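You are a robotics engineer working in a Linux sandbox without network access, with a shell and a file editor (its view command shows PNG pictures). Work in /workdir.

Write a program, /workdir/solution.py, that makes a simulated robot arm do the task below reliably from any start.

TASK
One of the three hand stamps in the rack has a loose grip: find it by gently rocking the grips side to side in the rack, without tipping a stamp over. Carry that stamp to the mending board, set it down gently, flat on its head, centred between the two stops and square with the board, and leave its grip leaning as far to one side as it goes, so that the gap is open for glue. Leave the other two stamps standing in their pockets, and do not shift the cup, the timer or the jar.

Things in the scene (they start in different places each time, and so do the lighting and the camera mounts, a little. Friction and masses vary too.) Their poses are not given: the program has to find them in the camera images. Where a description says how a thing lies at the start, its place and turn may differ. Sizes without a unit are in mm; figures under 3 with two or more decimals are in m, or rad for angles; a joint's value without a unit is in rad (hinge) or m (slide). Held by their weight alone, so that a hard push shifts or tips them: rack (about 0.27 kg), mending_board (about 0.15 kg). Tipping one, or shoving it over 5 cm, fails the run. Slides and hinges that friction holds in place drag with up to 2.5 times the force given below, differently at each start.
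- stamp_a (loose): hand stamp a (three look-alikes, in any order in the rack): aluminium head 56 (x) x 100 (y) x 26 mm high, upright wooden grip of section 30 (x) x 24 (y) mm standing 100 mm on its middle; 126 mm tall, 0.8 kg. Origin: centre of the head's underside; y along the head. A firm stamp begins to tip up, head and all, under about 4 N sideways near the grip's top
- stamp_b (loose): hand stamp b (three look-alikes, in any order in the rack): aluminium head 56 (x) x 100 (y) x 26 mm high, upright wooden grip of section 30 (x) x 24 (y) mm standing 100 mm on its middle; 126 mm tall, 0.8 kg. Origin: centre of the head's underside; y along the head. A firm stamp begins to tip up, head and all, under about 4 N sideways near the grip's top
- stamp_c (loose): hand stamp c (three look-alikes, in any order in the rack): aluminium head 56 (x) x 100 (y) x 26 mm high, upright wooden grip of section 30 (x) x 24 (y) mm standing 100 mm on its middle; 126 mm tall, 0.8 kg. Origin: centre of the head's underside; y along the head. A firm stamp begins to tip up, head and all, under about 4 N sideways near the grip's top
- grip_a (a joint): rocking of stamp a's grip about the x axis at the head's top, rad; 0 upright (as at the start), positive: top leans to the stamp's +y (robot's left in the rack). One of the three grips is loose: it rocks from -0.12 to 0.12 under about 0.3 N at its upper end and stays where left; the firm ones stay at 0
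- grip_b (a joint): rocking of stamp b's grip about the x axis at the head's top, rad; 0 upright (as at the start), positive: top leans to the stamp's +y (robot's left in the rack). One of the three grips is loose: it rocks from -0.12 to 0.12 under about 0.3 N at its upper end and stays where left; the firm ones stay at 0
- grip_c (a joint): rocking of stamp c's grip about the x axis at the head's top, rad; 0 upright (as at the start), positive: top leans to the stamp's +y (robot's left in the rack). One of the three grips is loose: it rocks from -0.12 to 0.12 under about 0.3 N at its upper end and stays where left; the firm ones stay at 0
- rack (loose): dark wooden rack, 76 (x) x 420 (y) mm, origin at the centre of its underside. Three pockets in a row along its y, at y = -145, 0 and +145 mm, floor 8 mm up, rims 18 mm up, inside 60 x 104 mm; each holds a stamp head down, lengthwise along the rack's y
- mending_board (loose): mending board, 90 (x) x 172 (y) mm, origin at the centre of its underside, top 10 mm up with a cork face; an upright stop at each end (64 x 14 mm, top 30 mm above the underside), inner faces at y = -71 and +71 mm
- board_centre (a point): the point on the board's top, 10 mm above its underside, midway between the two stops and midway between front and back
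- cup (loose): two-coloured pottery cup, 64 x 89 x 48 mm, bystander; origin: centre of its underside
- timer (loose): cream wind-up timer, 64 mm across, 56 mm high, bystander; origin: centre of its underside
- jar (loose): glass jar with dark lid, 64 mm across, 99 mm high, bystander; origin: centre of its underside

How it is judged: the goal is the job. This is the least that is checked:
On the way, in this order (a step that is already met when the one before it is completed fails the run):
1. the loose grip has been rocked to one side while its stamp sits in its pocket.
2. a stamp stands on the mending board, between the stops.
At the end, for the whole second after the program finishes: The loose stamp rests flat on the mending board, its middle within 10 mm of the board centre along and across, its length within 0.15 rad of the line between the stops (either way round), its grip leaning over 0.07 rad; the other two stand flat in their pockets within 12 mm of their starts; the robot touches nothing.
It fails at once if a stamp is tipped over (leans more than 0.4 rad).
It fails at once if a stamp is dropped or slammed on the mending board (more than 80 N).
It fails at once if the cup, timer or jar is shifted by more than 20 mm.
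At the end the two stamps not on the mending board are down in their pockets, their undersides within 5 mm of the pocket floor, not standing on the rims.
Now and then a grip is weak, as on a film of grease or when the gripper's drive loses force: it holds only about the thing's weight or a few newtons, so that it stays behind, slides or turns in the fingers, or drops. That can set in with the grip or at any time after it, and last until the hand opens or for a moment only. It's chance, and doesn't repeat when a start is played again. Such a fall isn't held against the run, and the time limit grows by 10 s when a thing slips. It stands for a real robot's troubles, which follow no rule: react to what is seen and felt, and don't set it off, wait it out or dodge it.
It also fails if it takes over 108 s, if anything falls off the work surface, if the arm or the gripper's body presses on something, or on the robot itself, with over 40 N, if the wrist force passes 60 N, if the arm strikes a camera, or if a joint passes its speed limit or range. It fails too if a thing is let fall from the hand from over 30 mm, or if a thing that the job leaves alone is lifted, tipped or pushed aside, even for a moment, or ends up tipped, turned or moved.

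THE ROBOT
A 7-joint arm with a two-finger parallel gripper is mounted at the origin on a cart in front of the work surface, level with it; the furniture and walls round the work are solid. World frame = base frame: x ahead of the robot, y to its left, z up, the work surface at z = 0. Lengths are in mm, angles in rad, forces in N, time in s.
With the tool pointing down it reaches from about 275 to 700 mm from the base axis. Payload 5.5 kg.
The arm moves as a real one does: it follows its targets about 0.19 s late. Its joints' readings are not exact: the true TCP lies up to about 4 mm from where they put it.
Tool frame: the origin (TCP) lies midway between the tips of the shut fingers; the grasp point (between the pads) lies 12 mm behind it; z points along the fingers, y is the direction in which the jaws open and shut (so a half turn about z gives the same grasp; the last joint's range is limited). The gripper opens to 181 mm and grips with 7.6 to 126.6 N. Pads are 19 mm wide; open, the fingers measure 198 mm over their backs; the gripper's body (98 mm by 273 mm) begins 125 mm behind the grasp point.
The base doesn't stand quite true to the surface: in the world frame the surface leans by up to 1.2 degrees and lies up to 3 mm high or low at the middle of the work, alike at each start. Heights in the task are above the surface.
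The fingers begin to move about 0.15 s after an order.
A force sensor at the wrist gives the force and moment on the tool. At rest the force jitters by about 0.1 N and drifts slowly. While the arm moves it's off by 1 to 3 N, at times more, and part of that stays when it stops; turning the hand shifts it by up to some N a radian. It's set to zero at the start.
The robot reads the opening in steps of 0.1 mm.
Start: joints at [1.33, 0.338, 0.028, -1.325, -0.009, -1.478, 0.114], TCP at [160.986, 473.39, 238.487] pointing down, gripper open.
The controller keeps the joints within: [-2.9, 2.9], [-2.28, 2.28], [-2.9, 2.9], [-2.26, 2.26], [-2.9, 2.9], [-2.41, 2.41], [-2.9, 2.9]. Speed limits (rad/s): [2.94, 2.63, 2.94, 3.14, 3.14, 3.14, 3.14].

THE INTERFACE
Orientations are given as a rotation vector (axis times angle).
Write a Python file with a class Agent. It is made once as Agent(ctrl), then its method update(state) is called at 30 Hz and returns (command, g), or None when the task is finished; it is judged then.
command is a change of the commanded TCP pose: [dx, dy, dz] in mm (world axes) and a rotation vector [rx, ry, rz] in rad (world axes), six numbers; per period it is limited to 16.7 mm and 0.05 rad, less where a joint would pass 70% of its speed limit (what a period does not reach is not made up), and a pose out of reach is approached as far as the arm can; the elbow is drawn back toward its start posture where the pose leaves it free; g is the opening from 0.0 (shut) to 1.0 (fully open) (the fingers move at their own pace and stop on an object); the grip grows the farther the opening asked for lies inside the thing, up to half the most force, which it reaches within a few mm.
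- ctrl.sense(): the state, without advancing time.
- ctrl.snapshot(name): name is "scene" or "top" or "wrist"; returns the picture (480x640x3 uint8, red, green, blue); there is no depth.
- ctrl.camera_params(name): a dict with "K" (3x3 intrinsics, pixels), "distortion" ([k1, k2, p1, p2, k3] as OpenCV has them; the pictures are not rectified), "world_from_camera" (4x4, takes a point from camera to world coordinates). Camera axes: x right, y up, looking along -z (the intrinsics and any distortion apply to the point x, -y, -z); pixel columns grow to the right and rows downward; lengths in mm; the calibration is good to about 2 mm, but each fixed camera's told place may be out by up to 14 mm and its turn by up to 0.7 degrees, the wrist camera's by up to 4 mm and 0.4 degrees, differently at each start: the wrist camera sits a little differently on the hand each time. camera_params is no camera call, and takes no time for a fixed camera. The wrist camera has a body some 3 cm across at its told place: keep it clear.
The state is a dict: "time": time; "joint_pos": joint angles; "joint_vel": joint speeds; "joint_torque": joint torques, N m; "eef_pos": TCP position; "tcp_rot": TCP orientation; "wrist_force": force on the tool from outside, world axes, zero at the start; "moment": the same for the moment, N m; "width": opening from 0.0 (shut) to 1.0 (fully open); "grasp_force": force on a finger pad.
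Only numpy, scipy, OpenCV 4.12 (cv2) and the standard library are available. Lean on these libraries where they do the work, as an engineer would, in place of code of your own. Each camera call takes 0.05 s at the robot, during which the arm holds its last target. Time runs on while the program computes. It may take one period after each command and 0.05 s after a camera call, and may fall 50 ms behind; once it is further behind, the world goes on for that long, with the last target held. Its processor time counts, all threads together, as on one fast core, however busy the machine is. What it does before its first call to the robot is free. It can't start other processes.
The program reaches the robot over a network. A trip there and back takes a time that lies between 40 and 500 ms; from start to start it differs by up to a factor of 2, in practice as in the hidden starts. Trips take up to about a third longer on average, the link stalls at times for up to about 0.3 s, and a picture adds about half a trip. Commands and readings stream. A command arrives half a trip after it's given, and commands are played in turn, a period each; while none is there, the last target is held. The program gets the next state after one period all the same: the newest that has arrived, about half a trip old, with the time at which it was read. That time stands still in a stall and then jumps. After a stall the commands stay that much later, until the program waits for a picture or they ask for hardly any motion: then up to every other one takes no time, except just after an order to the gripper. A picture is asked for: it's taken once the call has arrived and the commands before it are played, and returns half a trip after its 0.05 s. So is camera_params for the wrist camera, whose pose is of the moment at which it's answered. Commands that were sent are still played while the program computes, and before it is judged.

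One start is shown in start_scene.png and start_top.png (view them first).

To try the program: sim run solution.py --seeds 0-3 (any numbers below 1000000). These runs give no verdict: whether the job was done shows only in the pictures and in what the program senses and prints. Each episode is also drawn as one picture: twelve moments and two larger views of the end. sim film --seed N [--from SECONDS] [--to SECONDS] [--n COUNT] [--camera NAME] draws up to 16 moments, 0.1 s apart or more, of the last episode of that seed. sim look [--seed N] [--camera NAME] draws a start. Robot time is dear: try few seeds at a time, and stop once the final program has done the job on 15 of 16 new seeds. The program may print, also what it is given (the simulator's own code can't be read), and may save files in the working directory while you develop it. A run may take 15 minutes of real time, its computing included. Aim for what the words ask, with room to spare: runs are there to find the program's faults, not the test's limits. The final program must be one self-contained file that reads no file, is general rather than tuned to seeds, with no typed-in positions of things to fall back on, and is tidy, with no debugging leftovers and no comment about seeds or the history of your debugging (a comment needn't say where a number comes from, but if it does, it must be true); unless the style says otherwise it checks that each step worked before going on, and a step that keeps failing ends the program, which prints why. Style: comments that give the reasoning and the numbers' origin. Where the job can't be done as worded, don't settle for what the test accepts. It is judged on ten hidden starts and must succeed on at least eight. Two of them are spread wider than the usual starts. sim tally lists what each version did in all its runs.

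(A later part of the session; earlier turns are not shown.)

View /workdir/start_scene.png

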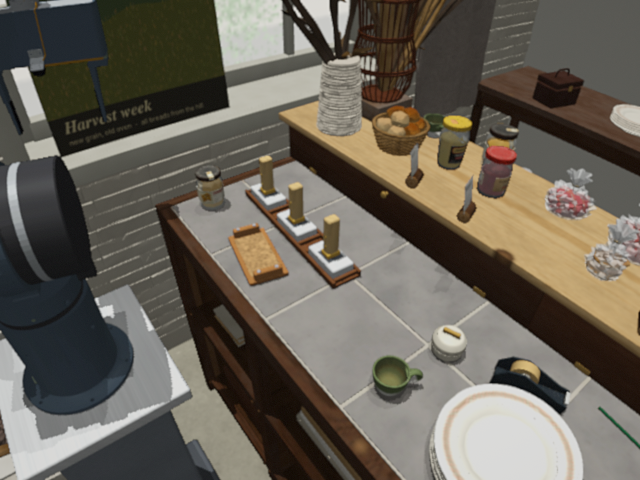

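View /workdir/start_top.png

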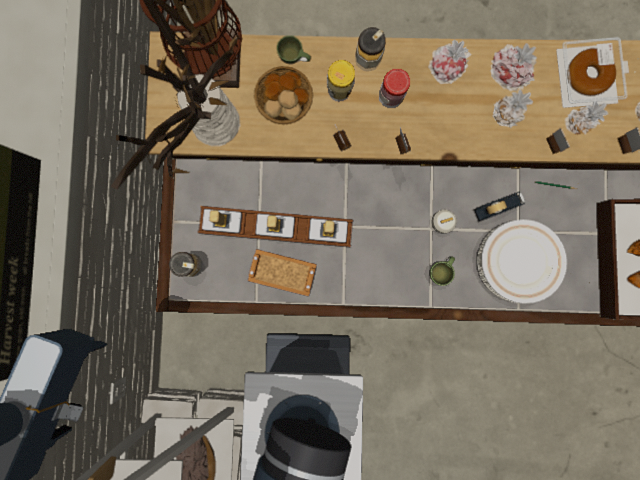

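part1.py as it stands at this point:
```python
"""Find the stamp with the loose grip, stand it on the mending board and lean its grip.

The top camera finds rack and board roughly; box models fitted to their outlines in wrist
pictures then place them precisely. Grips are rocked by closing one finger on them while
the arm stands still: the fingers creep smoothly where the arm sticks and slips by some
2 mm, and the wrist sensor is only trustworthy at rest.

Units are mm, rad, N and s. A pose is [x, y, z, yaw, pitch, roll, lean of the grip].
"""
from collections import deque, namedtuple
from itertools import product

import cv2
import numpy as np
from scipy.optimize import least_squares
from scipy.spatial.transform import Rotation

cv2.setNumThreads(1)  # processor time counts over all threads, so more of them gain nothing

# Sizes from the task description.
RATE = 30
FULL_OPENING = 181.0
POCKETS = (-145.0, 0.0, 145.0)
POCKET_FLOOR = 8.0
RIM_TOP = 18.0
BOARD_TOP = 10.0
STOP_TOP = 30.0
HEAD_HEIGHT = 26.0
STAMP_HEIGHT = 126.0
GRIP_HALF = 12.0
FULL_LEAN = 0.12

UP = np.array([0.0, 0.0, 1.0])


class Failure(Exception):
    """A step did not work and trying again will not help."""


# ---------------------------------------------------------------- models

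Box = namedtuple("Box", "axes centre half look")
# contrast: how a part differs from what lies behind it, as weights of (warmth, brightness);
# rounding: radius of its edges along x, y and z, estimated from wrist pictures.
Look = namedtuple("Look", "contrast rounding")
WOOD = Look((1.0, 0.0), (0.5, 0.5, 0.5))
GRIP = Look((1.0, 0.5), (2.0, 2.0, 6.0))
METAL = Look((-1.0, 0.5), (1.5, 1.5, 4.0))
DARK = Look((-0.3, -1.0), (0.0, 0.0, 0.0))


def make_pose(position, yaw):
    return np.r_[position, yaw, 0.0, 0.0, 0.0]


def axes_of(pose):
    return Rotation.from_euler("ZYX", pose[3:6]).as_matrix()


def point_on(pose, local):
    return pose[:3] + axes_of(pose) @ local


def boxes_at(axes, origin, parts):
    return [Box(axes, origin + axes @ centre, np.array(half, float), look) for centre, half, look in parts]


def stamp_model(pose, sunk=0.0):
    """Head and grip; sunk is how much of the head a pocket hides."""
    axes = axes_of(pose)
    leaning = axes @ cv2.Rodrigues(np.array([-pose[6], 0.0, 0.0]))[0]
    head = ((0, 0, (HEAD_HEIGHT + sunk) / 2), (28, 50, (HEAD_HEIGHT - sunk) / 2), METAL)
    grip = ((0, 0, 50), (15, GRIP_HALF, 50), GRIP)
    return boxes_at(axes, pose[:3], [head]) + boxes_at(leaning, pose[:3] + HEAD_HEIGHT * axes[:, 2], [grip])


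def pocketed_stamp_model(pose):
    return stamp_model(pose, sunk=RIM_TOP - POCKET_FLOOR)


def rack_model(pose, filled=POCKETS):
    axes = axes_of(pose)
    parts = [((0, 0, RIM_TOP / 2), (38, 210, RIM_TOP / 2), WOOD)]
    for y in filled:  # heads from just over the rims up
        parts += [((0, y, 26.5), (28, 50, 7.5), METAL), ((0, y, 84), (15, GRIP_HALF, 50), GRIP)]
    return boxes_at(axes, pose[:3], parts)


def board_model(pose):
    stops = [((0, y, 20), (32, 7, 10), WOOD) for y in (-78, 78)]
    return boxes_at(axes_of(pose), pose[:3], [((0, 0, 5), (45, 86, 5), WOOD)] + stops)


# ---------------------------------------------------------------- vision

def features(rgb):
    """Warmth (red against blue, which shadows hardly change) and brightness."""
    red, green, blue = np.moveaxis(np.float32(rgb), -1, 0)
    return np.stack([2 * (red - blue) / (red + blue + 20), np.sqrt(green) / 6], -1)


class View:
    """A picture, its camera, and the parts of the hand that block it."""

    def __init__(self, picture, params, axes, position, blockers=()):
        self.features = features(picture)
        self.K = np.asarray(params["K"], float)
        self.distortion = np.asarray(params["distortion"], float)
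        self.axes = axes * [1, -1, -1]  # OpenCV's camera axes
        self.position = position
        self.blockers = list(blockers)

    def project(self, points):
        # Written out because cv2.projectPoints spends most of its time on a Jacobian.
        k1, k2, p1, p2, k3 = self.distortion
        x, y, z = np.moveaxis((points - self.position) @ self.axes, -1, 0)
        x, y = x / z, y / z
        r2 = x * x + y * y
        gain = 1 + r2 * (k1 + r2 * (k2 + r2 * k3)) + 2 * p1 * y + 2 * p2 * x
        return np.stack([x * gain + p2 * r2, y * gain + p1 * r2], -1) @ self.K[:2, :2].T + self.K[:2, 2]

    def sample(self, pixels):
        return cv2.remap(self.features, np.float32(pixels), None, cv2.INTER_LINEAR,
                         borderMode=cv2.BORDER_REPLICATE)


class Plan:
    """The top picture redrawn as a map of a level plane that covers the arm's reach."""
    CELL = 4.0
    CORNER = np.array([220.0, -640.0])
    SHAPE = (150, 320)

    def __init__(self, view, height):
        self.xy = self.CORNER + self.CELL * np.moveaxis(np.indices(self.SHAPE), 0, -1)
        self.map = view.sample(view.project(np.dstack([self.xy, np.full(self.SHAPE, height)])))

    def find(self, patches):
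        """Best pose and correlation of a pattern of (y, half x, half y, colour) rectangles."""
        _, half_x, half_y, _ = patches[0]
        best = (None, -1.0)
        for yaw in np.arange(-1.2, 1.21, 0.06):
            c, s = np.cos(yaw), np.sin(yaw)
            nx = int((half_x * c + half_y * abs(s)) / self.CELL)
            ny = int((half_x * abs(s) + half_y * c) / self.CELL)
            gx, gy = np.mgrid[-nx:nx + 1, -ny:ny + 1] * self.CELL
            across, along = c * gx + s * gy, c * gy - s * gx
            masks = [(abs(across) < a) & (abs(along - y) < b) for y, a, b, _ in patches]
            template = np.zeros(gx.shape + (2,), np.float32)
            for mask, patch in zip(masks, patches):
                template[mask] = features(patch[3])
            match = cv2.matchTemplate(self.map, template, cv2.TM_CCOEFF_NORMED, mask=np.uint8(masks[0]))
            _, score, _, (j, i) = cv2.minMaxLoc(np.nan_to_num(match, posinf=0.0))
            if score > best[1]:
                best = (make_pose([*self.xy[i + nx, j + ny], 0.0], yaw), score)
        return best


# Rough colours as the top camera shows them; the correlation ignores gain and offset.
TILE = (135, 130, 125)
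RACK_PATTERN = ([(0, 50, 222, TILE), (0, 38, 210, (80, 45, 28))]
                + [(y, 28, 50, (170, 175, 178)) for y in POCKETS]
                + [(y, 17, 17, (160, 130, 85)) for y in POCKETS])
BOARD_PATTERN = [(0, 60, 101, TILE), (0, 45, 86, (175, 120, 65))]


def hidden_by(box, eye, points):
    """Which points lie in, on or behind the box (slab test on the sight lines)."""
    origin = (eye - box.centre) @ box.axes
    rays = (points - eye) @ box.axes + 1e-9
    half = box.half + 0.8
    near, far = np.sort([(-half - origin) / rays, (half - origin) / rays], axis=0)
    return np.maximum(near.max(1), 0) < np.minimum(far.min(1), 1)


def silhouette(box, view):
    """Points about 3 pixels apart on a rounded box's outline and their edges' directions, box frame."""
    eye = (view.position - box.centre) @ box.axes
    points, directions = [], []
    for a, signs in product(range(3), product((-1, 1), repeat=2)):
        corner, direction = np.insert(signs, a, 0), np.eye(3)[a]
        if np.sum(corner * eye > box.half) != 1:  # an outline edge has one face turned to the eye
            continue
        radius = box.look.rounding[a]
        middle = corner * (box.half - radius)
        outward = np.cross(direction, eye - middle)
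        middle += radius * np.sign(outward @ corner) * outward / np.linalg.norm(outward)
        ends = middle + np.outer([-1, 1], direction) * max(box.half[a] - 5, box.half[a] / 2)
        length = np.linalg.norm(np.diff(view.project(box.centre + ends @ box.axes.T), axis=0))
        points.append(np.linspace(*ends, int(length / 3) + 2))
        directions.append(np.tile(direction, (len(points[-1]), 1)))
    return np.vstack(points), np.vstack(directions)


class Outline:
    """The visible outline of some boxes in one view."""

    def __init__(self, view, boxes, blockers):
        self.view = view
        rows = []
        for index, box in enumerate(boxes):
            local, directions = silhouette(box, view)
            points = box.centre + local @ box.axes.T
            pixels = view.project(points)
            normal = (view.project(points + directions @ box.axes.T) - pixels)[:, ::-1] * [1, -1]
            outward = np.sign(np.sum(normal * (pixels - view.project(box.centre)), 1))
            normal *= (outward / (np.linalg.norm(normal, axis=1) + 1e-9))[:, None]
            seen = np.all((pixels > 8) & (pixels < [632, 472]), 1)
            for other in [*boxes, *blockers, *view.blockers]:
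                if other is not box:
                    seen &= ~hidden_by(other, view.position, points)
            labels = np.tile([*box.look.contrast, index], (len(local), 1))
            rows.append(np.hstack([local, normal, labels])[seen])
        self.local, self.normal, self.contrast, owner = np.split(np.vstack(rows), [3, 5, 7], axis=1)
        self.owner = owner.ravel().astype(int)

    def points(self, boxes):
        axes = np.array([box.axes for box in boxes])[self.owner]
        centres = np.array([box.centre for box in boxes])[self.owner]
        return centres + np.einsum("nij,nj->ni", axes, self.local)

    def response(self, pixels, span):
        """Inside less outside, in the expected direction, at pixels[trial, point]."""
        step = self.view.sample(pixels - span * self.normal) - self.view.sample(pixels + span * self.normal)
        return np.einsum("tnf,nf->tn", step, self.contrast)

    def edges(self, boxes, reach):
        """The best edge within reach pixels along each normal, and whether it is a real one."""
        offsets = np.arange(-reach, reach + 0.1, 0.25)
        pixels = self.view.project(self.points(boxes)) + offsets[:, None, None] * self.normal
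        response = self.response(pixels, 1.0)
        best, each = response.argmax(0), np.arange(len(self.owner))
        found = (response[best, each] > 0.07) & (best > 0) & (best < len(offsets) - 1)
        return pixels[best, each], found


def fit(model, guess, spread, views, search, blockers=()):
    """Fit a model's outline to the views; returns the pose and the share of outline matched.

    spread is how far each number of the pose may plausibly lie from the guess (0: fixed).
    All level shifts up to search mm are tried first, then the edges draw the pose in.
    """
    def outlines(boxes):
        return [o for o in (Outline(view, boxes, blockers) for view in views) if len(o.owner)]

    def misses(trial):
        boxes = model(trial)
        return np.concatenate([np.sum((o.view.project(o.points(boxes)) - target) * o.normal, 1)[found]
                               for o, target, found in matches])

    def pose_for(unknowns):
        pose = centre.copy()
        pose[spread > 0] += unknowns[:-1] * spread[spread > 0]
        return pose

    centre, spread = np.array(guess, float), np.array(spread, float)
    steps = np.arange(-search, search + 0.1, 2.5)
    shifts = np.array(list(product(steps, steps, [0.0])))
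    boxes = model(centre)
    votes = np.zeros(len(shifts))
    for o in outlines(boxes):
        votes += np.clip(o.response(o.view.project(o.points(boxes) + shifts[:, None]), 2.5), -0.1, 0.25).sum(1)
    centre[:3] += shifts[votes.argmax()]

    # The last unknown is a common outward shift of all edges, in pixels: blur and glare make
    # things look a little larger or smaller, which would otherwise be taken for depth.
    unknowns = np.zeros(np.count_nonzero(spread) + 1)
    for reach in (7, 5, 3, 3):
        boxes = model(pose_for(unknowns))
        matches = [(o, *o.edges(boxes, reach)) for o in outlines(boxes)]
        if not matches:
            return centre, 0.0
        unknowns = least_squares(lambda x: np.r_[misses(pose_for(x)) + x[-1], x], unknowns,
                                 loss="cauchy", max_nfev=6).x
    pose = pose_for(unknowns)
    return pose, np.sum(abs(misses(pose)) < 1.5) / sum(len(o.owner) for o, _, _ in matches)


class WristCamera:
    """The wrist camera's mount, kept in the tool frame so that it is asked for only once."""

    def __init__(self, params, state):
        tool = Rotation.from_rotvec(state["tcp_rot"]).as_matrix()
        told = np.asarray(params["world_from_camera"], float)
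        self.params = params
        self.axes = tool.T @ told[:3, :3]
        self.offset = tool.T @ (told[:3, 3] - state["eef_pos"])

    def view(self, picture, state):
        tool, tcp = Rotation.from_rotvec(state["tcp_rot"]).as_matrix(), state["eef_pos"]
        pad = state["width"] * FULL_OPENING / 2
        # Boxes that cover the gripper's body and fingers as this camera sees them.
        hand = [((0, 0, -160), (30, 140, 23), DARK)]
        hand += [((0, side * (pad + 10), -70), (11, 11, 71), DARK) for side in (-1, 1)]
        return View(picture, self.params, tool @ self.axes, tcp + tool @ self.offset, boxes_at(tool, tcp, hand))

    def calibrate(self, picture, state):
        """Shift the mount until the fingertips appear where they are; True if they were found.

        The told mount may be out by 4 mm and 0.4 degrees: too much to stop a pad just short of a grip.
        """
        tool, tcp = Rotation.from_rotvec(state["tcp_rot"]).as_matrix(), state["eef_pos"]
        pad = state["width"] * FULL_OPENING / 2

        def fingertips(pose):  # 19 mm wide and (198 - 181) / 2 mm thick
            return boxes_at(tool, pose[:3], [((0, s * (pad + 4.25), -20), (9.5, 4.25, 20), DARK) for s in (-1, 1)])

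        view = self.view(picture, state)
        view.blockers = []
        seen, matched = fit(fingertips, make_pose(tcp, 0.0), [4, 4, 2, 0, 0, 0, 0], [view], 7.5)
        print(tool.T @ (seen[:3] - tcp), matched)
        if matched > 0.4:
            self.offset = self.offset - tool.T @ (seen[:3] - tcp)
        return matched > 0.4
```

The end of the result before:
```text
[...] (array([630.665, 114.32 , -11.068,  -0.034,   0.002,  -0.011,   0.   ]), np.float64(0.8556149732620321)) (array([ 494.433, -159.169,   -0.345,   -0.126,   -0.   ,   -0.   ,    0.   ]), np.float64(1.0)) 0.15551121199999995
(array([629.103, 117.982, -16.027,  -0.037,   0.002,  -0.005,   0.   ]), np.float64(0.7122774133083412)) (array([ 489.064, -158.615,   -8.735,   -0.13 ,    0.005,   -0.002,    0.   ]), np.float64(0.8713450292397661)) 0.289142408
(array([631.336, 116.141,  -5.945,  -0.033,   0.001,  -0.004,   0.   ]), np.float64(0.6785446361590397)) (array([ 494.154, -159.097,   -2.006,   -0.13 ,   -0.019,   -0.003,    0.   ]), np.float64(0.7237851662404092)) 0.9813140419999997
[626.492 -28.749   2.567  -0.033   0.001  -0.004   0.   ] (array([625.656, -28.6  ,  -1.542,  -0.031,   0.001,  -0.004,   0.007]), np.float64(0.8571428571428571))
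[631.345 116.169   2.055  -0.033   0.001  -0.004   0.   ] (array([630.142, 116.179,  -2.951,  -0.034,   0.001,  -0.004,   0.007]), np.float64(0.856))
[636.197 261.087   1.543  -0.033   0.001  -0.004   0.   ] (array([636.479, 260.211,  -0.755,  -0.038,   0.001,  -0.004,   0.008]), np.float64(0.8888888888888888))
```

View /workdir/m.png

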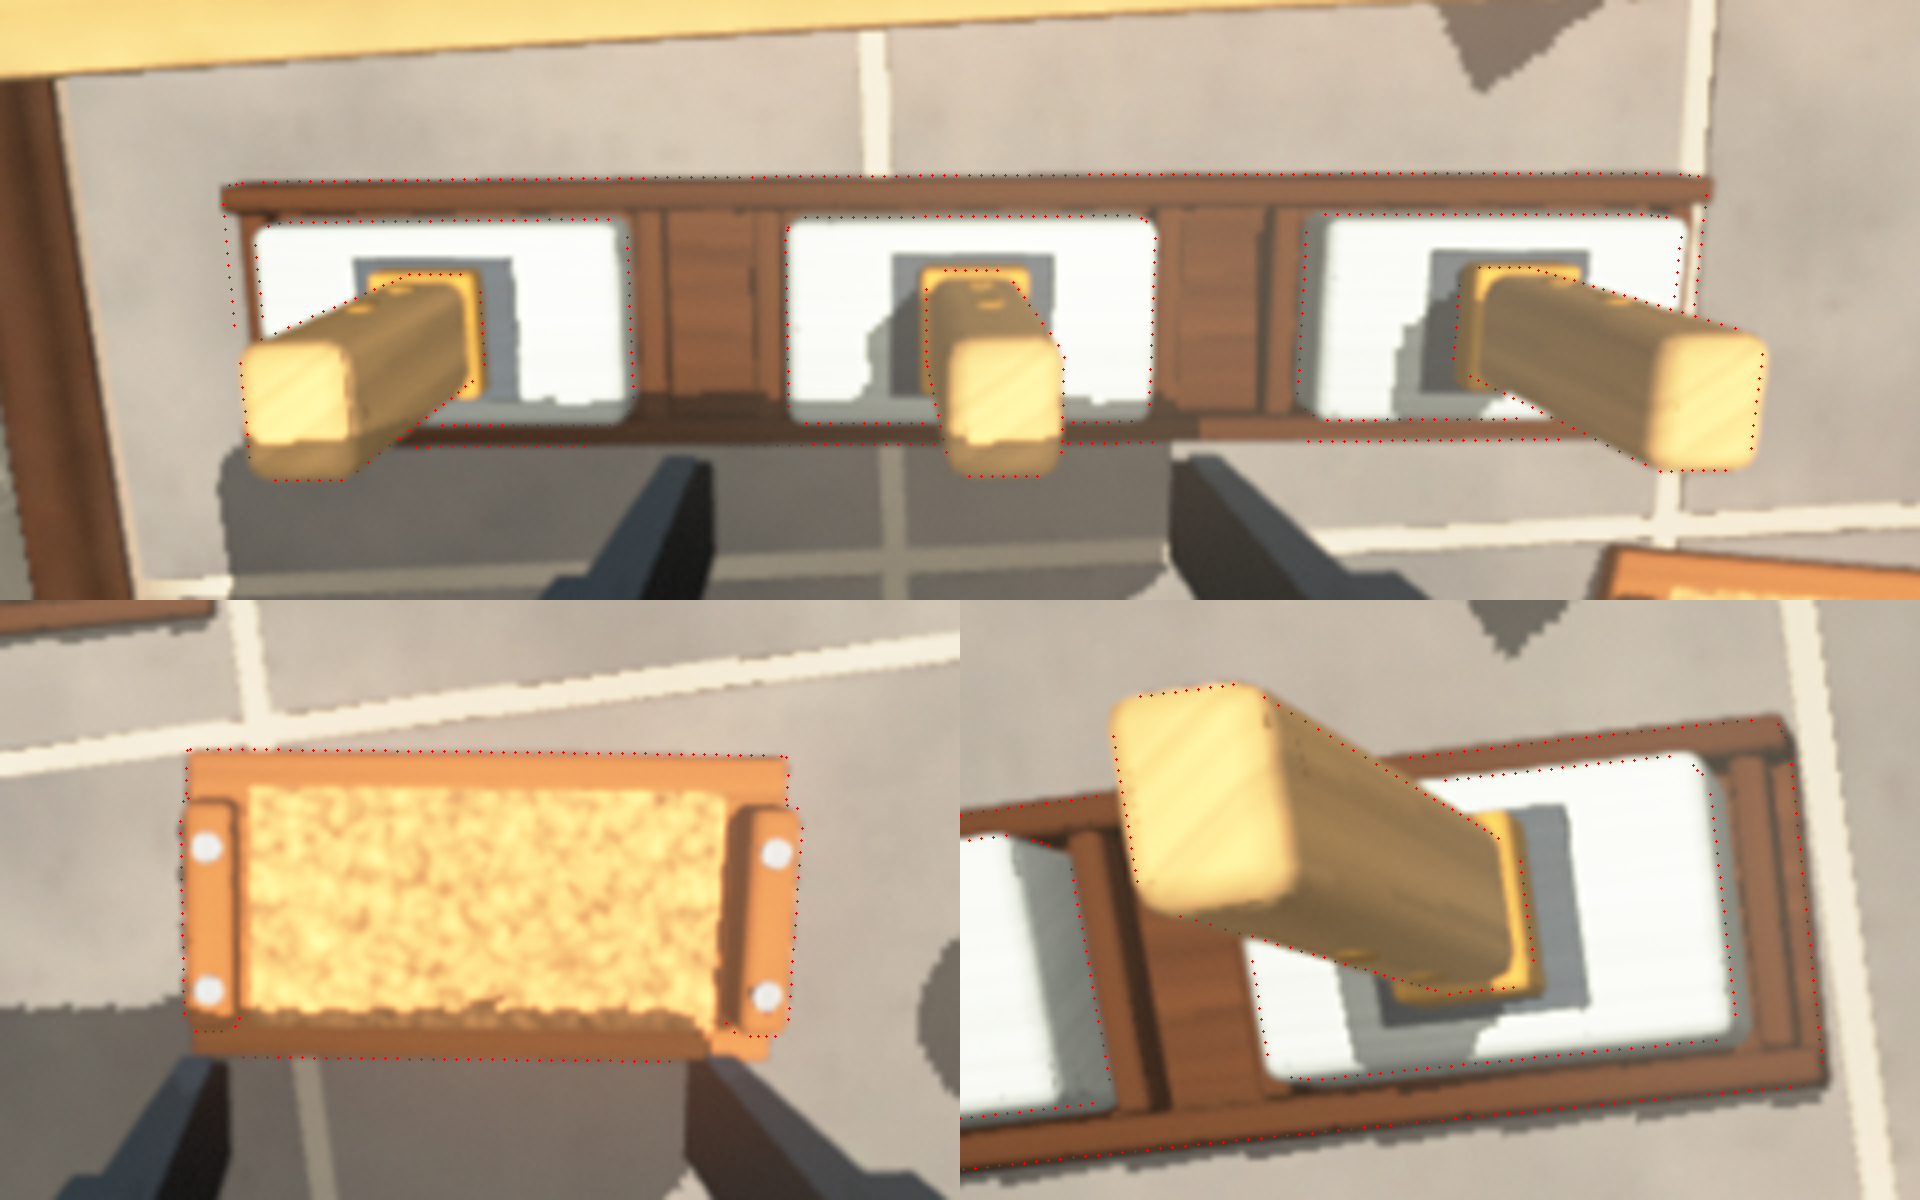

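```bash
cd /workdir; python3 - <<'E'
s=open('part1.py').read()
s=s.replace("grip = ((0, 0, 50), (15, GRIP_HALF, 50), GRIP)","grip = ((0, 0, 48), (15, GRIP_HALF, 52), GRIP)  # begins inside the head: a collar hides its foot")
s=s.replace("((0, y, 84), (15, GRIP_HALF, 50), GRIP)","((0, y, 82), (15, GRIP_HALF, 52), GRIP)")
s=s.replace("        print(tool.T @ (seen[:3] - tcp), matched)\n","")
s=s.replace("from scipy.optimize","from scipy import ndimage\nfrom scipy.optimize")
open('part1.py','w').write(s)
E
cat > part2.py <<'E'


# ---------------------------------------------------------------- route

class Floor:
    """Where a stamp can be carried low over the counter."""
    # Three discs of 38 mm radius along the head cover it; the rest is margin.
    DISCS = np.array([-25.0, 0.0, 25.0])
    CLEARANCE = 52.0

    def __init__(self, top_view, rack, board, camera_error):
        """rack and board as the top camera places them; camera_error takes that to the arm's frame."""
        plan = Plan(top_view, 70.0)  # between the heights of cup, timer and jar
        self.xy = plan.xy
        known = self.footprint(rack, 48, 225) | self.footprint(board, 55, 96)
        tile = np.median(plan.map[ndimage.binary_dilation(known, iterations=10) & ~known], axis=0)
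        odd = (np.linalg.norm(plan.map - tile, axis=-1) > 0.25) & ~known
        # Anything unlike the tiles and over 35 mm across is a thing; grout lines are thinner.
        disc = cv2.getStructuringElement(cv2.MORPH_ELLIPSE, (9, 9))
        self.things = ndimage.binary_opening(ndimage.binary_closing(odd, iterations=2), disc)
        self.xy = plan.xy + camera_error

    def footprint(self, pose, half_x, half_y):
        return np.all(abs((self.xy - pose[:2]) @ axes_of(pose)[:2, :2]) < [half_x, half_y], axis=-1)

    def route(self, start, goal, other_stamps):
        """The shortest clear way with one bend, as rows of (x, y, yaw), or None."""
        blocked = np.any([self.things] + [self.footprint(stamp, 28, 50) for stamp in other_stamps], axis=0)
        distance = ndimage.distance_transform_edt(~blocked) * Plan.CELL

        def room(places):
            along = np.stack([-np.sin(places[:, 2]), np.cos(places[:, 2])], -1)
            cells = (places[:, :2] + self.DISCS[:, None, None] * along - self.xy[0, 0]) / Plan.CELL
            return ndimage.map_coordinates(distance, cells.reshape(-1, 2).T, order=1, mode="nearest").min()

        ends = np.array([start, goal])[:, [0, 1, 3]]
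        needed = min(self.CLEARANCE, room(ends) - 2)
        bends = ends[0, :2] + np.array(list(product(np.arange(-200, 201, 20), repeat=2)))
        legs = np.linalg.norm(bends[:, None] - ends[:, :2], axis=-1) + 1e-6
        for k in np.argsort(legs.sum(1)):
            bend = np.r_[bends[k], legs[k, ::-1] @ ends[:, 2] / legs[k].sum()]
            if room(np.linspace(ends, bend, 30).reshape(-1, 3)) >= needed:
                return np.array([bend, ends[1]])
        return None


# ---------------------------------------------------------------- arm

def tool_for(pose):
    """The hand pointing down a stamp's grip, jaws along the head, camera on the far side."""
    return Rotation.from_euler("ZYX", pose[3:6]) * Rotation.from_euler("x", np.pi)


class Arm:
    """Keeps the commanded pose. Its motions are generators that yield one command a period."""

    def __init__(self, state):
        self.state = state
        self.readings = deque([state], maxlen=12)
        self.stale = 0
        self.position = np.array(state["eef_pos"], float)
        self.rotation = Rotation.from_rotvec(state["tcp_rot"])
        self.opening = FULL_OPENING

    def read(self, state):
        self.stale = 0 if state["time"] > self.state["time"] else self.stale + 1
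        self.state = state
        if not self.stale:
            self.readings.append(state)

    @property
    def stalled(self):
        return self.stale > 1

    @property
    def width(self):
        return self.state["width"] * FULL_OPENING

    def recent(self, key, count):
        return np.array([reading[key] for reading in self.readings])[-count:]

    def force(self, count):
        return np.median(self.recent("wrist_force", count), axis=0)

    def step(self, shift=(0.0, 0.0, 0.0), turn=(0.0, 0.0, 0.0)):
        self.position = self.position + shift
        self.rotation = Rotation.from_rotvec(turn) * self.rotation
        return np.r_[shift, turn]

    def wait(self, seconds, until=lambda: False):
        for _ in range(round(seconds * RATE)):
            if until():
                return True
            yield self.step()
        return False

    def move(self, position, rotation=None, speed=200.0, turn_rate=0.9, stop=lambda: False):
        """A straight move with 0.3 s ramps; False if stop() broke it off."""
        shift = position - self.position
        turn = np.zeros(3) if rotation is None else (rotation * self.rotation.inv()).as_rotvec()
        periods = int(RATE * max(np.linalg.norm(shift) / speed, np.linalg.norm(turn) / turn_rate)) + 1
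        profile = np.convolve(np.ones(periods), np.hanning(11)[1:-1])
        for share in profile / profile.sum():
            if stop():
                return False
            yield self.step(share * shift, share * turn)
        return True

    def settle(self):
        """Wait until the readings show arm and fingers at rest where they were sent."""
        def arrived():
            return (np.linalg.norm(self.state["eef_pos"] - self.position) < 2.5
                    and np.ptp(self.recent("eef_pos", 5), axis=0).max() < 0.4
                    and (abs(self.width - self.opening) < 1.0 or self.state["grasp_force"] > 1.0))

        for _ in range(3):
            yield from self.wait(2.0, arrived)
            goal = self.position
            if np.linalg.norm(self.state["eef_pos"] - goal) < 5.0:
                return
            # The controller drops what it cannot reach in a period, so send the rest again.
            rotation = self.rotation
            self.position, self.rotation = self.state["eef_pos"], Rotation.from_rotvec(self.state["tcp_rot"])
            yield from self.move(goal, rotation, speed=40.0)
        raise Failure(f"the arm does not get to {np.round(self.position)}")

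    def set_fingers(self, opening, speed):
        periods = int(RATE * abs(opening - self.opening) / speed) + 1
        for self.opening in np.linspace(self.opening, opening, periods + 1)[1:]:
            yield self.step()


# ---------------------------------------------------------------- task

HOVER = STAMP_HEIGHT + 22     # TCP over a stamp's underside when passing over the grips
PUSH_HEIGHT = STAMP_HEIGHT - 15
PUSH_OFFSET = 20.0            # hand off centre, so that only one finger meets the grip
FULL_TRAVEL = FULL_LEAN * (PUSH_HEIGHT - HEAD_HEIGHT)  # of a loose grip at the fingertip, 10 mm
PUSH_FORCE = 1.4              # a loose grip drags with 0.9 N at most here; a stamp tips at about 4 N
CREEP = 1.5                   # finger speed near a stop: some 0.6 s of delay then costs under 1 mm
GRASP_HEIGHT = 64.0           # the pads cover the upper 62 mm of the grip, which keeps the head from swinging
CARRY_HEIGHT = STOP_TOP + 14  # low, so that a stamp that slips has not far to fall
CARRY_SPEED = 55.0            # and is not dragged far before the arm hears of it
WIDE = 96.0                   # opening that clears a leaning grip from either pushing place
GOOD_MATCH = 0.45             # share of an outline that must lie on edges in the picture


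class Agent:
    def __init__(self, ctrl):
        self.ctrl = ctrl
        self.arm = Arm(ctrl.sense())
        self.camera = WristCamera(ctrl.camera_params("wrist"), self.arm.state)
        self.rack = self.board = self.floor = None
        self.firm_pockets = []
        self.empty_hand = 0.0  # vertical wrist force with nothing held
        self.weight = 0.0
        self.script = self.run()

    def update(self, state):
        self.arm.read(state)
        command = next(self.script, None)
        return None if command is None else (command, self.arm.opening / FULL_OPENING)

    def say(self, text):
        print(f"{self.arm.state['time']:5.1f} s: {text}")

    def run(self):
        try:
            yield from self.survey()
            stamp = yield from self.find_loose_stamp()
            stamp = yield from self.bring_to_board(stamp)
            yield from self.open_gap(stamp)
        except Failure as failure:
            self.say(f"giving up: {failure}")

    # ---- looking

    def picture(self):
        """A wrist picture and the state that goes with it; the arm must be at rest."""
        picture = self.ctrl.snapshot("wrist")
        self.arm.read(self.ctrl.sense())
        return picture, self.arm.state

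    def look(self):
        yield from self.arm.settle()
        return self.camera.view(*self.picture())

    def look_from_above(self, pose, height=HOVER):
        self.arm.opening = WIDE
        level = make_pose(pose[:3], pose[3])
        yield from self.arm.move(pose[:3] + height * UP, tool_for(level), speed=280.0)
        return (yield from self.look())

    @staticmethod
    def locate(name, model, guess, spread, view, search, blockers=()):
        pose, matched = fit(model, guess, spread, [view], search, blockers)
        if matched < GOOD_MATCH:
            pose, matched = fit(model, pose, 2 * np.array(spread), [view], search + 10, blockers)
        if matched < GOOD_MATCH:
            raise Failure(f"the wrist camera does not find the {name}")
        return pose

    def pocket(self, y):
        return np.r_[point_on(self.rack, [0, y, POCKET_FLOOR]), self.rack[3:]]

    def survey(self):
        """Find rack and board from the top, then calibrate the wrist camera and measure them with it."""
        params = self.ctrl.camera_params("top")
        told = np.asarray(params["world_from_camera"], float)
        top = View(self.ctrl.snapshot("top"), params, told[:3, :3], told[:3, 3])
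        rack, rack_score = Plan(top, HEAD_HEIGHT).find(RACK_PATTERN)
        board, board_score = Plan(top, BOARD_TOP).find(BOARD_PATTERN)
        if min(rack_score, board_score) < 0.4:
            raise Failure("the top camera does not show both the rack and the board")

        # The top camera may be out by 14 mm and 0.7 degrees, 31 mm in all: hence the wide search.
        height = HOVER + POCKET_FLOOR + 10
        spread = [10, 10, 8, 0.05, 0.01, 0.01, 0]
        yield from self.look_from_above(board, height)
        picture = self.picture()
        if not self.camera.calibrate(*picture):
            raise Failure("the wrist camera does not find the fingertips")
        self.board = self.locate("board", board_model, board, spread, self.camera.view(*picture), 40)
        view = yield from self.look_from_above(rack, height)
        self.rack = self.locate("rack", rack_model, rack, spread, view, 40)
        self.floor = Floor(top, rack, board, (self.rack - rack + self.board - board)[:2] / 2)

    # ---- rocking

    def push_grip(self, stamp, side, model, loose):
        """Push a grip towards side * y with one finger until it resists.

        Returns where the pad stopped, and how far past the upright grip's face that is.
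        """
        arm = self.arm
        arm.opening = WIDE
        place = point_on(stamp, [0, side * PUSH_OFFSET, PUSH_HEIGHT])
        yield from arm.move(place, tool_for(stamp), speed=120.0)
        view = yield from self.look()
        # Measured afresh at each place, because the joints' error changes as the arm moves.
        seen = self.locate("grip", model, stamp, [4, 4, 2, 0.03, 0, 0, 0.04], view, 7.5)
        direction = side * axes_of(seen)[:, 1]

        def travel(opening):
            return (arm.state["eef_pos"] - seen[:3]) @ direction - opening / 2 + GRIP_HALF

        face = side * seen[6] * (PUSH_HEIGHT - HEAD_HEIGHT)
        yield from arm.set_fingers(2 * (travel(0.0) - face + 2.0), speed=100.0)  # 2 mm short of the grip
        unloaded = arm.force(12)
        while (unloaded - arm.force(3)) @ direction < PUSH_FORCE:
            ordered = travel(arm.opening)
            if ordered > FULL_TRAVEL + 6:
                raise Failure("the finger meets no resistance where the grip should stop")
            # Creep wherever the grip may stop: upright if it is firm, at full lean if it is loose.
            free = (loose or ordered > face + 3.0) and ordered < FULL_TRAVEL - 2.0
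            if not arm.stalled:
                arm.opening -= 2 * (10.0 if free and loose else 4.0 if free else CREEP) / RATE
            yield arm.step()
        arm.opening = WIDE
        return arm.state["eef_pos"] - direction * arm.width / 2, travel(arm.width)

    def let_go_of_push(self):
        """The arm must not move before the finger is off the grip."""
        pushed = self.arm.width
        if not (yield from self.arm.wait(2.0, lambda: self.arm.width > pushed + 1.0)):
            raise Failure("the fingers do not open")

    def find_loose_stamp(self):
        """Rock the grips to both sides in turn; the loose one has some 20 mm of play, a firm one none."""
        for y in sorted(POCKETS, key=abs):
            stamp = self.pocket(y)
            yield from self.arm.move(point_on(stamp, [0, 0, HOVER]), tool_for(stamp), speed=280.0)
            yield from self.arm.wait(0.2)
            play = 0.0
            for side in (1, -1):
                _, travel = yield from self.push_grip(stamp, side, pocketed_stamp_model, play > FULL_TRAVEL * 0.7)
                yield from self.let_go_of_push()
                play += travel
                stamp[6] = side * FULL_LEAN * (travel > FULL_TRAVEL / 2)
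            self.say(f"the grip in the pocket at {y:+.0f} mm has {play:.1f} mm of play")
            if play > FULL_TRAVEL:
                self.firm_pockets = [other for other in POCKETS if other != y]
                return stamp
            yield from self.arm.move(point_on(stamp, [0, 0, HOVER]))
        raise Failure("none of the three grips is loose")

    # ---- carrying

    def load(self, count=3):
        """The weight that hangs on the hand."""
        return self.empty_hand - self.arm.force(count)[2]

    def surface_height(self):
        return max(self.rack[2], self.board[2])

    def bring_to_board(self, stamp):
        """Pick and place until the stamp is seen standing centred; after a slip, start from where it is."""
        for _ in range(5):
            arrived = (yield from self.pick(stamp)) and (yield from self.carry()) and (yield from self.set_down())
            guess = yield from self.release()
            stamp = yield from self.find_released_stamp(guess, arrived)
            if self.is_centred(stamp, 5.0):
                return stamp
            self.say("the stamp is not centred on the board" if arrived else "the stamp slipped")
        raise Failure("five tries did not get the stamp onto the middle of the board")

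    def pick(self, stamp):
        """Grasp the grip, which also rights it, and lift; True if the stamp's weight comes along."""
        arm = self.arm
        arm.opening = WIDE
        if arm.position[2] > stamp[2] + STAMP_HEIGHT:
            yield from arm.move(point_on(stamp, [0, 0, HOVER]), tool_for(stamp))
        yield from arm.move(point_on(stamp, [0, 0, GRASP_HEIGHT]), tool_for(stamp), speed=120.0)
        view = yield from self.look()
        seen, matched = fit(pocketed_stamp_model, stamp, [4, 4, 2, 0.03, 0, 0, 0.04], [view], 7.5)
        if matched > GOOD_MATCH and np.linalg.norm((seen - stamp)[:2]) > 1.5:  # a pocket has 2 mm of room
            yield from arm.move(arm.position + (seen - stamp)[:3] * [1, 1, 0])
        yield from arm.set_fingers(56.0, speed=200.0)
        self.empty_hand = arm.force(10)[2]
        yield from arm.set_fingers(2 * GRIP_HALF - 8, speed=45.0)
        yield from arm.wait(1.5, lambda: arm.width < 2 * GRIP_HALF + 2 and np.ptp(arm.recent("width", 4)) < 0.002)

        height = self.surface_height() + CARRY_HEIGHT + GRASP_HEIGHT
        yield from arm.move(np.r_[arm.position[:2], height], tool_for(make_pose(stamp[:3], stamp[3])),
                            speed=50.0, turn_rate=0.4)
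        yield from arm.settle()
        self.weight = self.load(5)
        return self.weight > 4.5  # 0.8 kg weighs 7.8 N

    def held_pose(self):
        """Where the stamp is if it still sits in the hand as it was grasped."""
        across = Rotation.from_rotvec(self.arm.state["tcp_rot"]).apply([1, 0, 0])
        return make_pose(self.arm.state["eef_pos"] - GRASP_HEIGHT * UP, np.arctan2(across[1], across[0]))

    def lost(self):
        return self.load() < 0.45 * self.weight  # the sensor is off by up to 3 N in motion

    def carry(self):
        """Take the stamp over the middle of the board; False as soon as its weight goes missing."""
        arm = self.arm
        low, start = arm.position[2], self.held_pose()
        route = self.floor.route(start, self.board, [self.pocket(y) for y in self.firm_pockets])
        if route is None:  # hemmed in: go over the top of everything
            high = low - CARRY_HEIGHT + POCKET_FLOOR + HOVER
            way = [(start, high), (self.board, high), (self.board, low)]
            places = [make_pose([*pose[:2], z], pose[3]) for pose, z in way]
        else:
            places = [make_pose([x, y, low], yaw) for x, y, yaw in route]
        for place in places:
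            if not (yield from arm.move(place[:3], tool_for(place), CARRY_SPEED, 0.4, self.lost)):
                return False
        return True

    def set_down(self):
        """Line the head up with the board in one picture, then lower it until the board takes the weight."""
        arm = self.arm
        view = yield from self.look()
        if self.lost():
            return False
        held, matched = self.held_pose(), 0.0
        for slid in (0, 10, 20):  # it may have slid down in the fingers
            guess = self.held_pose()
            guess[2] -= slid
            pose, share = fit(stamp_model, guess, [3, 1, 6, 0.02, 0.02, 0.02, 0.02], [view], 5)
            if share > max(matched + 0.05, GOOD_MATCH):
                held, matched = pose, share
        self.measure_board(view, held)
        goal = arm.state["eef_pos"] + point_on(self.board, [0, 0, BOARD_TOP]) - held[:3]
        goal[2] = min(goal[2] + 7.0, arm.position[2])  # heights from one picture are good to a few mm
        turn = Rotation.from_rotvec((self.board[3] - held[3]) * UP)
        hanging = self.load(10)

        def touched():
            return self.load(2) < hanging - 3.0

        yield from arm.move(goal, turn * arm.rotation, 30.0, 0.4, touched)
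        while not touched():
            if arm.position[2] < self.board[2] + BOARD_TOP + GRASP_HEIGHT - 20:
                return False
            yield arm.step(-UP * (0.0 if arm.stalled else 3.5) / RATE)
        # Take back what was ordered while the news of the touch was on its way.
        yield arm.step(UP * max(arm.state["eef_pos"][2] - 1.0 - arm.position[2], 0.0))
        yield from arm.wait(0.3)
        return True

    def release(self):
        """Open and rise clear of the grip; returns where the stamp should be."""
        arm = self.arm
        guess = self.held_pose()
        yield from arm.set_fingers(36.0, speed=50.0)
        arm.opening = WIDE
        if not (yield from arm.wait(2.5, lambda: arm.width > 70)):
            raise Failure("the fingers do not open")
        yield from arm.move(np.r_[arm.position[:2], self.surface_height() + STOP_TOP + STAMP_HEIGHT + 10])
        return guess

    def measure_board(self, view, stamp):
        pose, matched = fit(board_model, self.board, [5, 5, 2, 0.03, 0, 0, 0], [view], 15, stamp_model(stamp))
        if matched > GOOD_MATCH:
            self.board = pose

    def find_released_stamp(self, guess, on_board):
        """Find the stamp near where the hand last felt it: standing flat, or with one edge propped up."""
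        views = [(yield from self.look())]
        others = rack_model(self.rack, self.firm_pockets)
        guess[2] = self.board[2] + BOARD_TOP
        if on_board:
            stamp, matched = fit(stamp_model, guess, [5, 5, 3, 0.05, 0.01, 0.01, 0.05], views, 15, others)
            if matched > 0.6:
                self.measure_board(views[0], stamp)
                return stamp

        # A second view from the side tells tilt from shift.
        aside = axes_of(guess)[:, 1] * np.copysign(70.0, -guess[1])
        yield from self.arm.move(self.arm.position + aside)
        views.append((yield from self.look()))
        stamp, best = None, GOOD_MATCH
        for pitch, roll in sorted(product((0, -0.22, 0.22), repeat=2), key=np.count_nonzero):
            guess[4:6] = pitch, roll
            pose, matched = fit(stamp_model, guess, [10, 10, 10, 0.2, 0.15, 0.15, 0.08], views, 45, others)
            mistaken = any(np.linalg.norm((pose - self.pocket(y))[:2]) < 35 for y in self.firm_pockets)
            if matched > best and not mistaken:
                stamp, best = pose, matched
            if best > 0.8:
                break
        if stamp is None:
            raise Failure("the stamp is not standing where it left the hand")
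        if np.linalg.norm((stamp - self.board)[:2]) < 140:  # it may have nudged the board
            self.measure_board(views[0], stamp)
        return stamp

    def offset_on_board(self, stamp):
        return (stamp[:3] - point_on(self.board, [0, 0, BOARD_TOP])) @ axes_of(self.board)

    def is_centred(self, stamp, tolerance):
        return (np.all(abs(self.offset_on_board(stamp)[:2]) < tolerance)
                and np.all(abs(stamp[3:6] - self.board[3:6]) < 0.07))

    # ---- leaning

    def open_gap(self, stamp):
        """Push the grip to its stop, rise, and check the result in a picture."""
        for _ in range(3):
            yield from self.push_grip(stamp, 1, stamp_model, loose=True)
            yield from self.let_go_of_push()
            view = yield from self.look_from_above(stamp)
            guesses = [np.r_[stamp[:6], lean] for lean in (FULL_LEAN / 4, FULL_LEAN * 3 / 4)]
            stamp, matched = max((fit(stamp_model, guess, [4, 4, 2, 0.03, 0, 0, 0.1], [view], 7.5)
                                  for guess in guesses), key=lambda result: result[1])
            self.measure_board(view, stamp)
            if matched > GOOD_MATCH and not self.is_centred(stamp, 8.0):
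                stamp = yield from self.bring_to_board(stamp)
            elif matched > GOOD_MATCH and stamp[6] > 0.8 * FULL_LEAN:
                across, along, _ = self.offset_on_board(stamp)
                self.say(f"done: off centre {across:+.1f} mm across and {along:+.1f} mm along, "
                         f"turned {stamp[3] - self.board[3]:+.3f} rad, grip leaning {stamp[6]:.3f} rad")
                return
        raise Failure("the grip is not seen leaning at its stop")
E
cat > devtail.py <<'E'


import pickle, os, sys, traceback
np.set_printoptions(precision=3,suppress=True,linewidth=200)
_fit=fit; FITS=[]; NOW=[0]; VERB=VERBOSE
def fit(model,guess,spread,views,search,blockers=()):
    r=_fit(model,guess,spread,views,search,blockers)
    FITS.append((NOW[0],model.__name__,np.array(guess),r,[getattr(v,'k',-1) for v in views]))
    if VERB or r[1]<0.6: print('   fit %.1f'%NOW[0],model.__name__,r[0],round(r[1],2))
    return r
_A=Agent
class Agent(_A):
    def __init__(s,c):
        s.log=[];s.pics=[];s.ext=[]
        class C:
            sense=staticmethod(c.sense);camera_params=staticmethod(c.camera_params)
            @staticmethod
            def snapshot(n):
                im=c.snapshot(n)
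                if n!='wrist': s.ext.append((im,c.camera_params(n)))
                return im
        super().__init__(C)
        v0=s.camera.view
        def view(p,st):
            v=v0(p,st);v.k=len(s.pics);s.pics.append((p,st));return v
        s.camera.view=view
    def update(s,st):
        NOW[0]=st['time']
        try: r=super().update(st)
        except Exception: print(traceback.format_exc()); r=None
        g=s.script;n=[]
        while g is not None: n.append(g.__name__);g=g.gi_yieldfrom
        s.log.append(('/'.join(n[1:]),s.arm.position.copy(),s.arm.opening,st))
        if r is None or len(s.log)%600==0:
            k='d/r_%d_%d.pkl'%(round(s.ext[0][1]['world_from_camera'][0][3]*10),round(s.ext[0][1]['world_from_camera'][2][3]*10))
            pickle.dump(dict(log=s.log,pics=s.pics,ext=s.ext,fits=FITS,cam=(s.camera.params,s.camera.axes,s.camera.offset),rack=s.rack,board=s.board,things=s.floor and s.floor.things),open(k,'wb'))
            if r is None: print(k)
        return r
E
cat > mk.sh <<'E'
cat part1.py part2.py > solution.py; (cat solution.py; sed "s/VERBOSE/${1:-0}/" devtail.py) > dev.py
E
sh mk.sh 1; sim run dev.py --seeds 1
```

```text
seed 1: ran (76.12 s, 2.17 s of it while the program computed)
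  peaks (forces smoothed over 0.04 s; joint_speed as a share of its limit): {'wrist_N': 29.44, 'joint_speed': 0.26}
  printed:
       fit 5.8 fingertips [ 487.101 -136.207  168.341    0.       0.       0.       0.   ] 0.71
       fit 5.8 board_model [ 493.798 -158.307   -3.656   -0.129   -0.004   -0.001    0.   ] 0.93
       fit 9.1 rack_model [630.464 115.482 -11.081  -0.035   0.004  -0.001   0.   ] 0.85
       fit 12.1 pocketed_stamp_model [631.083 114.546  -1.532  -0.035   0.004  -0.001   0.012] 0.93
       fit 16.6 pocketed_stamp_model [631.255 115.76    0.946  -0.036   0.004  -0.001   0.004] 0.93
     19.7 s: the grip in the pocket at +0 mm has 0.3 mm of play
       fit 22.5 pocketed_stamp_model [625.841 -29.522   1.23   -0.034   0.004  -0.001   0.01 ] 0.93
       fit 25.9 pocketed_stamp_model [626.456 -29.015   3.019  -0.036   0.004  -0.001   0.004] 0.95
     28.4 s: the grip in the pocket at -145 mm has -0.1 mm of play
       fit 31.8 pocketed_stamp_model [635.959 260.147  -2.377  -0.034   0.004  -0.001   0.011] 0.93
       fit 39.8 pocketed_stamp_model [636.262 260.296  -0.871  -0.04    0.004  -0.001   0.117] 0.94
     43.6 s: the grip in the pocket at +145 mm has 19.0 mm of play
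       fit 45.1 pocketed_stamp_model [636.454 259.853  -0.971  -0.035   0.004  -0.001  -0.105] 0.93
       fit 58.9 stamp_model [ 493.458 -157.665   42.808   -0.124    0.017    0.009   -0.007] 0.95
       fit 58.9 stamp_model [ 492.74  -157.935   41.07    -0.123    0.037   -0.006    0.007] 0.93
       fit 58.9 stamp_model [ 490.117 -155.031   22.766   -0.127    0.       0.007   -0.   ] 0.7
       fit 58.9 board_model [ 493.561 -159.099   -4.799   -0.134   -0.004   -0.001    0.   ] 0.9
       fit 67.0 stamp_model [ 495.599 -158.921   10.658   -0.141    0.014    0.       0.001] 0.85
       fit 67.0 board_model [ 493.458 -158.48    -5.268   -0.129   -0.004   -0.001    0.   ] 0.96
       fit 68.8 stamp_model [ 495.802 -158.656    9.811   -0.139    0.014    0.       0.004] 0.78
       fit 74.1 stamp_model [ 495.59  -158.841   11.363   -0.138    0.014    0.       0.047] 0.63
       fit 74.1 stamp_model [ 495.529 -158.784   11.193   -0.136    0.014    0.       0.122] 0.75
       fit 74.1 board_model [ 493.259 -158.778   -5.246   -0.132   -0.004   -0.001    0.   ] 0.95
     74.5 s: done: off centre +2.3 mm across and +0.3 mm along, turned -0.004 rad, grip leaning 0.122 rad
    d/r_4243_13561.pkl
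seed 1 drawn, picture: /workdir/pics/film_3_1.png
1 run
```

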